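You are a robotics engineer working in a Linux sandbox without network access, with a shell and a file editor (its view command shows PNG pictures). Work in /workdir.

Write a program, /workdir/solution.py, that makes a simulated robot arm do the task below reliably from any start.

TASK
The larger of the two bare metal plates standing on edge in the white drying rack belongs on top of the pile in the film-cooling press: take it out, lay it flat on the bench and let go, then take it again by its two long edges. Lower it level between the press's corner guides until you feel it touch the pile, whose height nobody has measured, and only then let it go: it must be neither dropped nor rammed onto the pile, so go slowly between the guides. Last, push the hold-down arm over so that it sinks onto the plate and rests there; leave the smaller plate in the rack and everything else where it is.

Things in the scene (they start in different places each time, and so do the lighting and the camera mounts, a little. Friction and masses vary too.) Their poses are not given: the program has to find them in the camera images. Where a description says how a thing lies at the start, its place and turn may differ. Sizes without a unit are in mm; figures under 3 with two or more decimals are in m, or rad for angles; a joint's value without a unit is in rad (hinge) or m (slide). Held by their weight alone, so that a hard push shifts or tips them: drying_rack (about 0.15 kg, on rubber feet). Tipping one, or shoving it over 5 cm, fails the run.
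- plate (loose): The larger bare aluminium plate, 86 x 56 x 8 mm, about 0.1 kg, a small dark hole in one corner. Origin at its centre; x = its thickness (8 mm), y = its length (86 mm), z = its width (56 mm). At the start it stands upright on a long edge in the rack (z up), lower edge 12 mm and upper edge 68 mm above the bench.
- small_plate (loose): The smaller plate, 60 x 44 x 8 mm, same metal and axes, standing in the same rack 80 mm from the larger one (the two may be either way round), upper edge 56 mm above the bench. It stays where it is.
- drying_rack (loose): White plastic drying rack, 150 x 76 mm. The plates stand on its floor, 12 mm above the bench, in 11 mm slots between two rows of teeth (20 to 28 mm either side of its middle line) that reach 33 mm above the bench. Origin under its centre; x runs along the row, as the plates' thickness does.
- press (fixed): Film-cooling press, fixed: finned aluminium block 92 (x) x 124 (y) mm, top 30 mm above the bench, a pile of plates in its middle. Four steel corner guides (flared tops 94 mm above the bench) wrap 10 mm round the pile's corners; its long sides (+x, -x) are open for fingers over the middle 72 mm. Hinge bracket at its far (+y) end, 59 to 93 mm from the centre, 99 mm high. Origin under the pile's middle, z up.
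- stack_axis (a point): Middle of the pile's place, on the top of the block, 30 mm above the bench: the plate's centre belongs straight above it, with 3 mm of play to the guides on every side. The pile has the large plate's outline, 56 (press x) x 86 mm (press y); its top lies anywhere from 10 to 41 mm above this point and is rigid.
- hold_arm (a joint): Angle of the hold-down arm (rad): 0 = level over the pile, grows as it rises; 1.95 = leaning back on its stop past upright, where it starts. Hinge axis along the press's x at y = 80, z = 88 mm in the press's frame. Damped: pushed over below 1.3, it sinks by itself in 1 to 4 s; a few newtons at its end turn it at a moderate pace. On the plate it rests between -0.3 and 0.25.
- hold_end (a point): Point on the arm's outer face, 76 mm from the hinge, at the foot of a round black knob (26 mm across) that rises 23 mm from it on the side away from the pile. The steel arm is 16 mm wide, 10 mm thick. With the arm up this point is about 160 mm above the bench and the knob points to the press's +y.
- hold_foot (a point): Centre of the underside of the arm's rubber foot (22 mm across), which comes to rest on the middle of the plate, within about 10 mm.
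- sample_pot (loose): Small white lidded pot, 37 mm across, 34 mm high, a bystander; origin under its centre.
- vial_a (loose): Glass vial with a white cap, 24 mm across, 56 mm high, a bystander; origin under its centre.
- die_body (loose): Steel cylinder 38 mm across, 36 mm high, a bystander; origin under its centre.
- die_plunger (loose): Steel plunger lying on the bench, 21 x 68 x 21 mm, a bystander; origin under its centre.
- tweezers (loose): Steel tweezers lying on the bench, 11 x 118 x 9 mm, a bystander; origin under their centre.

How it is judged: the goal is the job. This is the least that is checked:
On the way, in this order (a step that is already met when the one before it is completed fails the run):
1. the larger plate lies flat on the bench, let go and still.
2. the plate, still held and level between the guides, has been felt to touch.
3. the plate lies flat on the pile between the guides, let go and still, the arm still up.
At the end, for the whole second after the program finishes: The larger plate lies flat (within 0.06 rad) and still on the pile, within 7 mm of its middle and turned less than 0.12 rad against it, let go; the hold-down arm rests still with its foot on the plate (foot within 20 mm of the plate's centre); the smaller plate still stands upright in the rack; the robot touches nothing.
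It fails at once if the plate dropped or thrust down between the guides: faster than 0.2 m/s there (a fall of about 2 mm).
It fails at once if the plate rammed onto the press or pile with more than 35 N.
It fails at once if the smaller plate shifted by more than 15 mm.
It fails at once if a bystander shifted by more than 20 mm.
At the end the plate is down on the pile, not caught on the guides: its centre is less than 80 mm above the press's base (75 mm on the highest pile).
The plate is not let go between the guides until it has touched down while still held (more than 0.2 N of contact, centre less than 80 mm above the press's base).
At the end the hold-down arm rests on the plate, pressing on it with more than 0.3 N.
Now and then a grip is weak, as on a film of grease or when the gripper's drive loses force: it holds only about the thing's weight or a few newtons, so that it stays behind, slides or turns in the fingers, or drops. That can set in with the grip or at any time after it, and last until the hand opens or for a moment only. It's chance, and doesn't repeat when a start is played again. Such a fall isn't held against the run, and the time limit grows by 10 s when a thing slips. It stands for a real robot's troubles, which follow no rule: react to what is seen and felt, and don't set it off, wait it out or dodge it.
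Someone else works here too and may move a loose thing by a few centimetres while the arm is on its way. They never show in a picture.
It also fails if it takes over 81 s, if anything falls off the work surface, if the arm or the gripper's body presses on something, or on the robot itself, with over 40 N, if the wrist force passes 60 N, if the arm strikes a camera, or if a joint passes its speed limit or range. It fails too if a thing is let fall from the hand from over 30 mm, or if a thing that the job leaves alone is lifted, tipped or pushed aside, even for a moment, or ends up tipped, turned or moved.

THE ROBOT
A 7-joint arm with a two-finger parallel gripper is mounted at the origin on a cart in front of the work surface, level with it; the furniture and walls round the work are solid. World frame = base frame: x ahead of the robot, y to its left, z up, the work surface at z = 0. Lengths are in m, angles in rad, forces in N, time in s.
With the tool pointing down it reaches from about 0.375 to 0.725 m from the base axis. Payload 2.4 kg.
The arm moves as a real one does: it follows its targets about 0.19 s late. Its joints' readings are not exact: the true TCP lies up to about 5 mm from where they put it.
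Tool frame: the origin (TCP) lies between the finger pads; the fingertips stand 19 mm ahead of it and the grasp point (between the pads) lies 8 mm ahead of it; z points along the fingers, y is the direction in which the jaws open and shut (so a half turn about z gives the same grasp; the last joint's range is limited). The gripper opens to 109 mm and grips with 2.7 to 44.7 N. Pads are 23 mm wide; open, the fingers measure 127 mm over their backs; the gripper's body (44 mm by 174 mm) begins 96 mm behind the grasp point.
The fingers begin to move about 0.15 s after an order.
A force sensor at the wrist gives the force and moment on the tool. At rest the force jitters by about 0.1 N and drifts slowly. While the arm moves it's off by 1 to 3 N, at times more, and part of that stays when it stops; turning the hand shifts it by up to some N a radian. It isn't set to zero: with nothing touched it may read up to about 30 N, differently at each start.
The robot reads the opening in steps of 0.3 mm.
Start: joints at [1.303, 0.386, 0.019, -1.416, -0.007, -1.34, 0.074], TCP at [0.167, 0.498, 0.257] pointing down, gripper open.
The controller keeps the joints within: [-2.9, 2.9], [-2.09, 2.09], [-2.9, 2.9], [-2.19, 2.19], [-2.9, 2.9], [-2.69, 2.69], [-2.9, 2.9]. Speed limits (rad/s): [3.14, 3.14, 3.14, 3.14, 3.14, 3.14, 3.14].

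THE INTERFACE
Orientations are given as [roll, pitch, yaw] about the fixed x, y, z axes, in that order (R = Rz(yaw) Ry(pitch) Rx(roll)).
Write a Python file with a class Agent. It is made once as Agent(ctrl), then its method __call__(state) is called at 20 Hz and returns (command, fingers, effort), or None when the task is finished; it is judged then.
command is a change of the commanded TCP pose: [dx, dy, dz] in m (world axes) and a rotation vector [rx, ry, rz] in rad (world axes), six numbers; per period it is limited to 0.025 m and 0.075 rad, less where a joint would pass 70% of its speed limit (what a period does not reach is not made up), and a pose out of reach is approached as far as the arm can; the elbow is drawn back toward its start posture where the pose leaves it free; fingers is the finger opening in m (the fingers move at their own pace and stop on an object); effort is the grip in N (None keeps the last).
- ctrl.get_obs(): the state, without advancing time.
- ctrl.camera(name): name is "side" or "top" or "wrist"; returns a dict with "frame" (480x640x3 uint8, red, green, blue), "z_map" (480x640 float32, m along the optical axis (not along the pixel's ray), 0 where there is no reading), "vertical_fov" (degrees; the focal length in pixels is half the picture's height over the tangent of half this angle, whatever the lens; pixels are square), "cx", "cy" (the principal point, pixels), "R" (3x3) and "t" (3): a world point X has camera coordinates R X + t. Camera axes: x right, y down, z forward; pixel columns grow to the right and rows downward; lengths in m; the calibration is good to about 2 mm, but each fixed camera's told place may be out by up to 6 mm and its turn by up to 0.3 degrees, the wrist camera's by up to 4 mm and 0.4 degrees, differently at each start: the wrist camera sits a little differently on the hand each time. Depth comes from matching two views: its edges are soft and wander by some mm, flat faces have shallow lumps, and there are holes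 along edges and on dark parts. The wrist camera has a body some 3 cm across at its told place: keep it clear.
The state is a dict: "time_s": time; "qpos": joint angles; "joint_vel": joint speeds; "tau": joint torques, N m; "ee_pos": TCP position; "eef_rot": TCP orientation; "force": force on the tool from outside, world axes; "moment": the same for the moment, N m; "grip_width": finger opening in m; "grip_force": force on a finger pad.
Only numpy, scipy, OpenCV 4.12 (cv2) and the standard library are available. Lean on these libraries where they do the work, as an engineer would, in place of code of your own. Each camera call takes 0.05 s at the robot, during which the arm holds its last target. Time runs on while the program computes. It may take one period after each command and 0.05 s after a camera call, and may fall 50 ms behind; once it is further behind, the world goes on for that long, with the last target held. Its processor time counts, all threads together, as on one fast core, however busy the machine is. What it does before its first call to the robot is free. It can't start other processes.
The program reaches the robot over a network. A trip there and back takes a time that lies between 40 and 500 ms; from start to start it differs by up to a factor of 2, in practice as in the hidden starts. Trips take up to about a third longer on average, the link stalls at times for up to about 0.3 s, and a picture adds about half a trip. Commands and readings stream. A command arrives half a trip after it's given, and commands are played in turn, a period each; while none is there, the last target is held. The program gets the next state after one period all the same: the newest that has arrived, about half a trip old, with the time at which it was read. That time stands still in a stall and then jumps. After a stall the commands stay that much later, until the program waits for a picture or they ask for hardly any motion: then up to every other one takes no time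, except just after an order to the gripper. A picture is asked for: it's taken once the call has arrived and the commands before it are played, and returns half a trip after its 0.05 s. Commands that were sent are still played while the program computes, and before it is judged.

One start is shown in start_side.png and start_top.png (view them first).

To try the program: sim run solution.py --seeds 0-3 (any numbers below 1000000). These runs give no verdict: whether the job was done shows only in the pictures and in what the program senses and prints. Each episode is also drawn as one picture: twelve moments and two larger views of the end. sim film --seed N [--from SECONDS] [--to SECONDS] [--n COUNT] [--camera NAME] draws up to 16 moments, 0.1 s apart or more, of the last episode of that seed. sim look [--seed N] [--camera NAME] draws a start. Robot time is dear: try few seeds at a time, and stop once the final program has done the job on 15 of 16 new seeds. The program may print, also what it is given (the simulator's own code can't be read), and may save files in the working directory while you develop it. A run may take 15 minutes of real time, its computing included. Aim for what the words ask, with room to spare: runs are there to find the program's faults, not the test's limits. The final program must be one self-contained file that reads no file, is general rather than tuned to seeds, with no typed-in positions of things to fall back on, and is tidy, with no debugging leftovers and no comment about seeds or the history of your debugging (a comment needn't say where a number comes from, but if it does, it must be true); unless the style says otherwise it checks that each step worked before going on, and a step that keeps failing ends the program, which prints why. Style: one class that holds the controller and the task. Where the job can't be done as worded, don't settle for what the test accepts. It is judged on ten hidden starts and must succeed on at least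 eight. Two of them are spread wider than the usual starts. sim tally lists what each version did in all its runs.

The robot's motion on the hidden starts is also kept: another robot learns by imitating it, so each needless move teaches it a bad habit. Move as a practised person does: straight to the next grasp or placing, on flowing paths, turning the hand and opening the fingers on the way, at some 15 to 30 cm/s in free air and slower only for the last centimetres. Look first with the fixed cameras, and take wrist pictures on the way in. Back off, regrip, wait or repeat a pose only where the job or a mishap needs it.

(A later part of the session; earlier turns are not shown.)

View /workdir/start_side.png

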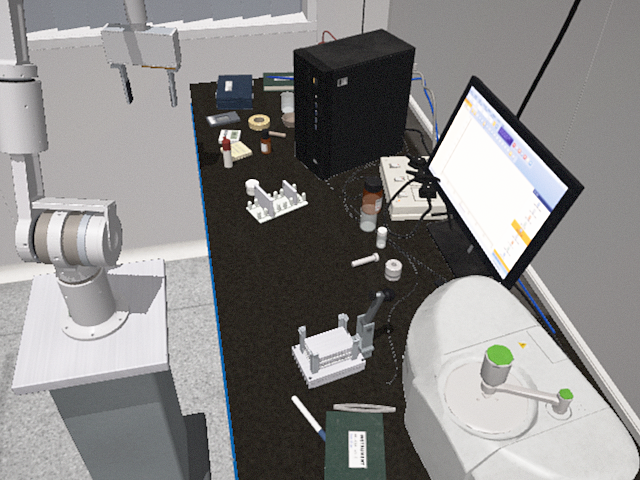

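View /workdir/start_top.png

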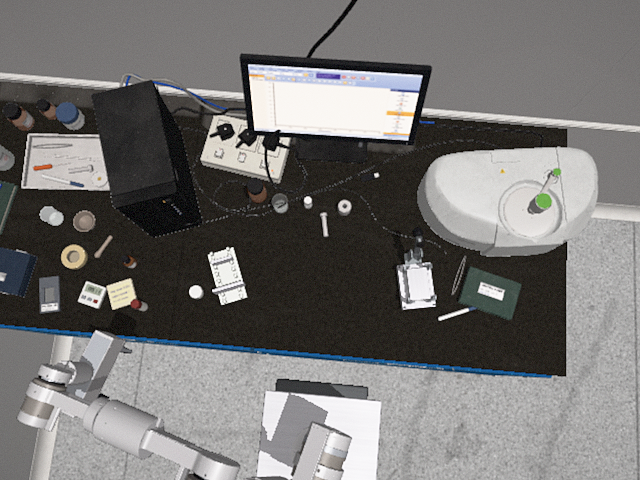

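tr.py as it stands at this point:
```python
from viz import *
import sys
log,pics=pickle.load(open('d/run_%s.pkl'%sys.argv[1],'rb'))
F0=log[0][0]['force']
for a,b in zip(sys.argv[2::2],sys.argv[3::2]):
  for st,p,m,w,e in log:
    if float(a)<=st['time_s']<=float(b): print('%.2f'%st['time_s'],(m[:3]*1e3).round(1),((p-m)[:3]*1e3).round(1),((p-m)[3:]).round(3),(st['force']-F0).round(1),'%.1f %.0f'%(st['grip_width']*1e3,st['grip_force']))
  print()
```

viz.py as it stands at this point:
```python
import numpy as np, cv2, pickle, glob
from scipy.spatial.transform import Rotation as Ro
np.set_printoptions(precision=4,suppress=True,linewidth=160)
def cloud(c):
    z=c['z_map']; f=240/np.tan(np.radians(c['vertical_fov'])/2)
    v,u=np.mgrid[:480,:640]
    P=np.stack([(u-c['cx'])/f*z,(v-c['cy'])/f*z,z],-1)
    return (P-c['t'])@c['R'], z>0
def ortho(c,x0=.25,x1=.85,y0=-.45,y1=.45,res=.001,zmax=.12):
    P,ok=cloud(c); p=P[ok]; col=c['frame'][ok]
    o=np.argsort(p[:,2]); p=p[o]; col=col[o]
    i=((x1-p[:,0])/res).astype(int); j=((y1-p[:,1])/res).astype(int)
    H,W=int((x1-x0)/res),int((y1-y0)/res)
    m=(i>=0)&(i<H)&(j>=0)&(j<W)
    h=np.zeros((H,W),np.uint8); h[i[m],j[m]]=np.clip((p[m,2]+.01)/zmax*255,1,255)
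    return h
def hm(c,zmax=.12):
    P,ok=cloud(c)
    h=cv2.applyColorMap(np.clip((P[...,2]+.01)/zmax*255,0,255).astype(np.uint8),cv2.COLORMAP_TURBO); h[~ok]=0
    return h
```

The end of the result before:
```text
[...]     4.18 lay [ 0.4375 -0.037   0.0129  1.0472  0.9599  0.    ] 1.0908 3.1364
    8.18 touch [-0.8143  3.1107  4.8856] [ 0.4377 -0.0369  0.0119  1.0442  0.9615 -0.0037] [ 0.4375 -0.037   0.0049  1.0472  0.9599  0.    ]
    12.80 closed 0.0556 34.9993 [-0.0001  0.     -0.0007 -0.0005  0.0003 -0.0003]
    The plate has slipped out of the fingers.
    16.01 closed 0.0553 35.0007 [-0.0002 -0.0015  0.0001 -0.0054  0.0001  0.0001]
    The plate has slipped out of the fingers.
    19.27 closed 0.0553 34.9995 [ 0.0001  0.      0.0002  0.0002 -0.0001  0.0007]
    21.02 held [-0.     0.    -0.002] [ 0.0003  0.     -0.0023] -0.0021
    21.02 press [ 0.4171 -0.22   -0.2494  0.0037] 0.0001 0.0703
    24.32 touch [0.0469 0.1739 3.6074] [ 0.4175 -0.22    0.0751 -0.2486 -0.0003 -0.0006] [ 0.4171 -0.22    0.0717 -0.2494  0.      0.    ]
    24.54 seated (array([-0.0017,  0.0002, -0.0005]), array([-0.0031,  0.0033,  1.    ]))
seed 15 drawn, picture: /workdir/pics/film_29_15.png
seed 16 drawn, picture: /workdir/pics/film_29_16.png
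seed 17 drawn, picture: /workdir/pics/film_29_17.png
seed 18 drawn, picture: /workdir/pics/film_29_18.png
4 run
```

```bash
cd /workdir; python3 tr.py 2177 10.0 12.4 | cut -c1-110; python3 tr.py 5527 12.7 13.4 15.9 16.6| awk 'NR%2'; python3 -c "
from viz import *
log,pics=pickle.load(open('d/run_12924.pkl','rb'))
for st,p,m,w,e in log[88:125:2]: print('%.2f'%st['time_s'],st['qpos'].round(2),st['joint_vel'].round(1))
for t in ('2177','5745','12924','5527'):
  log,pics=pickle.load(open('d/run_%s.pkl'%t,'rb'))
  a,b=pics[0]['frame'].astype(int),pics[-1]['frame'].astype(int)
  cv2.imwrite('t%s.png'%t,cv2.resize(np.dstack([a[...,1],b[...,1],b[...,1]])[150:350,170:490].astype(np.uint8),None,fx=3,fy=3))
i=[cv2.imread('t%s.png'%t) for t in ('2177','5745','12924','5527')]
cv2.imwrite('m.png',np.vstack([np.hstack(i[:2]),np.hstack(i[2:])]))"
```

View /workdir/m.png

```text
10.00 [476.1 -30.6  60.4] [-2.1  1.4  5.8] [-0.29  -0.145  0.008] [ 0.9  0.5 -0. ] 108.9 0
10.04 [475.7 -30.5  61.3] [-1.9  1.2  5.3] [-0.264 -0.132  0.007] [ 0.8 -0.1  0.5] 108.9 0
10.10 [475.2 -30.4  62.6] [-1.5  1.1  4.1] [-0.208 -0.106  0.008] [-0.7 -1.3  1.5] 108.9 0
10.15 [474.7 -30.3  63.7] [-1.   1.   3.1] [-0.16  -0.082  0.007] [-1.  -2.   0.7] 108.9 0
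10.20 [474.4 -29.7  64.7] [-0.7  0.4  2.1] [-0.117 -0.06   0.007] [-0.6 -0.7  0.1] 108.9 0
10.25 [474.2 -28.   65.5] [-0.4 -1.3  1.3] [-0.083 -0.042  0.006] [-1.1 -1.4  1.8] 108.9 0
10.30 [473.7 -26.9  66.1] [ 0.1 -2.4  0.7] [-0.056 -0.029  0.005] [-1.3 -0.5  0.5] 108.9 0
10.35 [473.3 -27.2  66.6] [ 0.5 -2.1  0.2] [-0.036 -0.02   0.004] [-0.6 -0.3 -0.1] 108.9 0
10.40 [473.2 -27.3  66.9] [ 0.5 -2.  -0.1] [-0.023 -0.013  0.003] [-0.9 -0.1  0. ] 108.9 0
10.44 [473.2 -27.6  67.1] [ 0.5 -1.7 -0.3] [-0.015 -0.01   0.003] [-0.4  0.1  0.1] 108.9 0
10.50 [473.3 -29.   67.4] [ 0.5 -0.3 -0.6] [-0.007 -0.005  0.002] [-0.5 -0.7  0.7] 108.9 0
10.55 [473.5 -29.5  67.4] [ 0.2  0.2 -0.6] [-0.004 -0.003  0.001] [-0.8 -0.1  0.7] 108.9 0
10.59 [474.1 -29.3  66.8] [ 0.1  0.  -0.2] [ 0.  0. -0.] [-0.  -0.4  0.6] 108.9 0
10.82 [474.1 -29.3  66.8] [ 0.4  0.1 -1.1] [0. 0. 0.] [-0.3 -0.5  0.1] 108.9 0
10.87 [474.  -29.4  66.7] [ 1.1  0.4 -3.2] [0. 0. 0.] [-0.6 -0.5  0.1] 108.9 0
10.92 [474.  -29.3  66.7] [ 2.2  0.7 -6.7] [0. 0. 0.] [-0.3 -0.4  0.4] 108.9 0
10.96 [474.1 -29.3  66.6] [  3.7   1.1 -11.4] [0.001 0.    0.   ] [-0.5 -0.6  0.3] 108.9 0
11.02 [474.2 -29.3  66.3] [  5.2   1.6 -16.6] [0.001 0.    0.   ] [-0.6 -0.3  0.3] 107.9 0
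11.06 [474.4 -29.2  65.8] [  6.8   2.1 -21.8] [ 0.001  0.    -0.   ] [-0.8 -0.3 -0.1] 104.0 0
11.12 [475. -29.  65.] [  7.6   2.3 -26.7] [ 0.001 -0.    -0.001] [-0.8 -0.4  0.8] 96.4 0
11.16 [475.5 -28.7  63.6] [  8.1   2.4 -31.2] [ 0.001 -0.    -0.001] [-0.6 -0.   1.7] 91.0 0
11.22 [476.4 -28.2  59.7] [  7.7   2.1 -33.1] [ 0.001 -0.001 -0.001] [-1.1  0.2  1.6] 87.5 0
11.26 [477.7 -27.9  56.1] [  6.7   1.8 -35. ] [ 0.001 -0.    -0.001] [0.1 0.2 1.5] 86.7 0
11.31 [479.3 -27.5  51.1] [  5.2   1.4 -34.8] [ 0.001 -0.    -0.001] [ 0.1 -0.6  1.2] 86.2 0
11.37 [481.1 -27.   44.6] [  3.4   0.9 -32.3] [ 0.     0.    -0.001] [-0.2 -1.4  0. ] 85.9 0
11.42 [482.6 -26.7  38.9] [  1.8   0.7 -29.6] [ 0.     0.001 -0.002] [ 0.6 -0.6  0.5] 85.9 0
11.47 [483.9 -26.5  33.1] [  0.6   0.5 -25.9] [-0.     0.001 -0.003] [ 0.5 -0.8  0.7] 85.9 0
11.52 [484.1 -26.4  27.5] [  0.3   0.3 -21.8] [-0.     0.001 -0.001] [ 0.2 -0.8  0.8] 85.9 0
11.56 [484.3 -26.3  23.1] [  0.2   0.2 -18.4] [-0.     0.001 -0.001] [0.2 0.2 1. ] 85.9 0
11.62 [484.3 -26.2  17.7] [  0.1   0.1 -13.5] [-0.     0.001 -0.   ] [ 0.1 -0.6  0.2] 85.9 0
11.67 [484.3 -26.2  13.9] [ 0.2  0.1 -9.9] [0. 0. 0.] [-0.7 -0.7  0.4] 85.9 0
11.72 [484.3 -26.3  10.9] [ 0.1  0.2 -6.9] [0.    0.    0.001] [-0.3 -1.6  0.1] 85.9 0
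11.77 [484.3 -26.3   8.5] [ 0.1  0.3 -4.6] [0. 0. 0.] [-0.1 -1.   0.6] 85.9 0
11.82 [484.3 -26.4   6.8] [ 0.1  0.3 -2.9] [0.001 0.    0.001] [ 0.2 -0.6  0.3] 85.9 0
11.86 [484.3 -26.4   5.8] [ 0.1  0.3 -1.8] [0.001 0.    0.001] [-0.4 -0.6  0.4] 85.9 0
11.92 [484.4 -26.4   4.9] [ 0.   0.3 -1. ] [0.001 0.    0.   ] [-0.6 -0.7  0.2] 85.9 0
11.97 [484.4 -26.5   4.5] [-0.   0.4 -0.5] [0.001 0.    0.   ] [-0.6 -0.6  0.8] 85.9 0
12.01 [484.4 -26.5   4.1] [ 0.   0.4 -0.1] [0.001 0.    0.   ] [-0.4 -0.8  0.6] 85.4 0
12.07 [484.2 -26.4   3.6] [0.2 0.3 0.4] [0.001 0.    0.001] [-0.7 -0.2  0.3] 80.1 0
12.11 [484.1 -26.4   3.3] [0.3 0.3 0.7] [0.    0.    0.002] [-0.8 -0.8  0.7] 74.7 0
12.16 [484.  -26.3   3. ] [0.4 0.2 1. ] [ 0.    -0.     0.002] [-0.4 -0.8  0.4] 67.6 0
12.22 [484.5 -26.3   2.7] [-0.1  0.2  1.3] [-0.001  0.     0.001] [-1.2 -1.3  6. ] 59.2 3
12.27 [484.6 -26.1   2.7] [-0.1 -0.   1.6] [-0.002  0.001  0.001] [-0.7 -0.2  3.4] 55.6 35
12.31 [484.5 -26.    2.7] [-0.1 -0.   2.8] [-0.     0.001  0.001] [ 0.2 -1.2  1.6] 55.6 35
12.37 [484.4 -26.    2.8] [-0.  -0.2  5.7] [0.001 0.    0.002] [ 0.8 -0.5  0.6] 55.6 35

12.70 [434.7 -42.3   4.4] [0.1 0.  0.6] [ 0.001  0.    -0.   ] [ 0.4  0.3 -0.1] 59.2 0
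12.80 [434.7 -42.2   4.3] [ 0.1 -0.   1. ] [ 0. -0.  0.] [ 0.1 -0.1  3.8] 55.6 35
12.90 [434.7 -42.3   4.2] [ 0.1 -0.1  5.2] [ 0.001 -0.001  0.001] [ 0.5 -0.5  8.2] 55.6 35
13.00 [434.6 -42.2   3.7] [-0.5 -2.6 18.6] [ 0.002 -0.001  0.001] [ 0.8 -0.2  0.7] 55.8 7
13.10 [434.  -42.    4.7] [ -2.4 -11.   37.8] [ 0.019 -0.002  0.001] [ 0.6  0.6 -0.8] 55.8 6
13.20 [432.  -42.   10.3] [ -2.2 -17.3  43.6] [ 0.029 -0.006  0.002] [ 1.7  0.6 -0. ] 50.5 1
13.30 [431.8 -43.   23.3] [ -2.  -16.3  30.6] [ 0.019 -0.005  0.001] [ 2.3  1.  -0.6] 37.7 0
13.40 [431.3 -50.5  39.7] [-1.5 -8.8 14.2] [ 0.007 -0.001 -0.001] [1.7 1.  0.8] 36.2 0
15.91 [433.1 -45.    5.1] [ 0.2  1.6 -0.2] [ 0.006 -0.    -0.001] [-0.4 -0.5  0.9] 59.2 1
16.01 [433.1 -44.9   5.1] [0.2 1.5 0.2] [ 0.005 -0.    -0.   ] [ 0.4 -0.1  1.8] 55.3 35
16.11 [433.1 -44.9   5.1] [0.2 1.4 4.4] [ 0.006 -0.     0.   ] [ 0.5 -0.3  3.2] 55.3 35
16.21 [433.  -44.7   4.9] [-0.4 -1.2 17.4] [ 0.01 -0.    0.  ] [ 0.9 -0.2  0.6] 55.8 4
16.31 [432.1 -44.4   5. ] [-1.8 -9.7 37.5] [ 0.026 -0.003  0.002] [ 0.9  0.3 -0.9] 55.8 3
16.41 [430.1 -44.4  10.2] [ -3.6 -22.7  55.8] [ 0.048 -0.007  0.003] [ 0.3 -0.2  0.4] 51.3 0
16.51 [430.3 -45.4  23.3] [ -3.8 -21.7  42.6] [ 0.036 -0.006  0.001] [ 1.8  0.9 -0.6] 38.0 0

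5.02 [ 1.15  0.5  -0.45 -2.03 -0.08 -0.6   1.41] [ 0.1 -0.2 -0.1  0.1 -0.  -0.2  0. ]
5.12 [ 1.16  0.48 -0.46 -2.02 -0.09 -0.64  1.41] [ 0.1 -0.2 -0.1  0.1 -0.1 -0.4 -0. ]
5.22 [ 1.16  0.45 -0.46 -2.   -0.09 -0.68  1.41] [ 0.1 -0.3 -0.   0.2 -0.1 -0.5 -0. ]
5.32 [ 1.16  0.41 -0.46 -1.98 -0.1  -0.73  1.39] [-0.2 -0.4  0.1  0.2  0.  -0.5 -0.5]
5.42 [ 1.11  0.37 -0.44 -1.96 -0.08 -0.77  1.31] [-0.8 -0.4  0.3  0.2  0.4 -0.5 -1.2]
5.52 [ 1.01  0.35 -0.4  -1.94 -0.03 -0.82  1.15] [-1.2 -0.2  0.4  0.2  0.6 -0.5 -1.8]
5.62 [ 0.87  0.34 -0.36 -1.91  0.04 -0.88  0.96] [-1.4  0.   0.4  0.4  0.7 -0.7 -2. ]
5.72 [ 0.73  0.35 -0.32 -1.86  0.1  -0.95  0.76] [-1.4  0.2  0.4  0.5  0.6 -0.9 -2. ]
5.82 [ 0.59  0.38 -0.27 -1.8   0.15 -1.05  0.57] [-1.3  0.4  0.4  0.6  0.3 -0.9 -1.7]
5.92 [ 0.48  0.43 -0.23 -1.73  0.17 -1.15  0.41] [-1.1  0.6  0.4  0.7  0.1 -1.1 -1.4]
6.02 [ 0.37  0.49 -0.19 -1.66  0.17 -1.25  0.28] [-0.9  0.7  0.4  0.8 -0.1 -1.  -1.1]
6.12 [ 0.29  0.56 -0.16 -1.58  0.14 -1.36  0.18] [-0.7  0.7  0.4  0.8 -0.3 -1.  -0.9]
6.22 [ 0.23  0.64 -0.12 -1.5   0.11 -1.45  0.09] [-0.5  0.8  0.3  0.8 -0.4 -0.9 -0.8]
6.32 [ 0.18  0.72 -0.09 -1.42  0.06 -1.54  0.02] [-0.4  0.8  0.3  0.8 -0.6 -0.8 -0.7]
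6.42 [ 0.15  0.8  -0.06 -1.35 -0.   -1.62 -0.05] [-0.3  0.8  0.2  0.7 -0.6 -0.7 -0.6]
6.52 [ 0.13  0.87 -0.04 -1.29 -0.05 -1.67 -0.09] [-0.1  0.6  0.2  0.4 -0.4 -0.4 -0.3]
6.62 [ 0.12  0.91 -0.03 -1.26 -0.08 -1.7  -0.11] [-0.1  0.3  0.1  0.2 -0.2 -0.1 -0.1]
6.72 [ 0.12  0.94 -0.02 -1.24 -0.1  -1.7  -0.12] [-0.   0.2  0.1  0.2 -0.1 -0.1 -0. ]
6.82 [ 0.11  0.96 -0.01 -1.23 -0.1  -1.71 -0.12] [-0.   0.2  0.1  0.2 -0.1 -0.   0. ]
```

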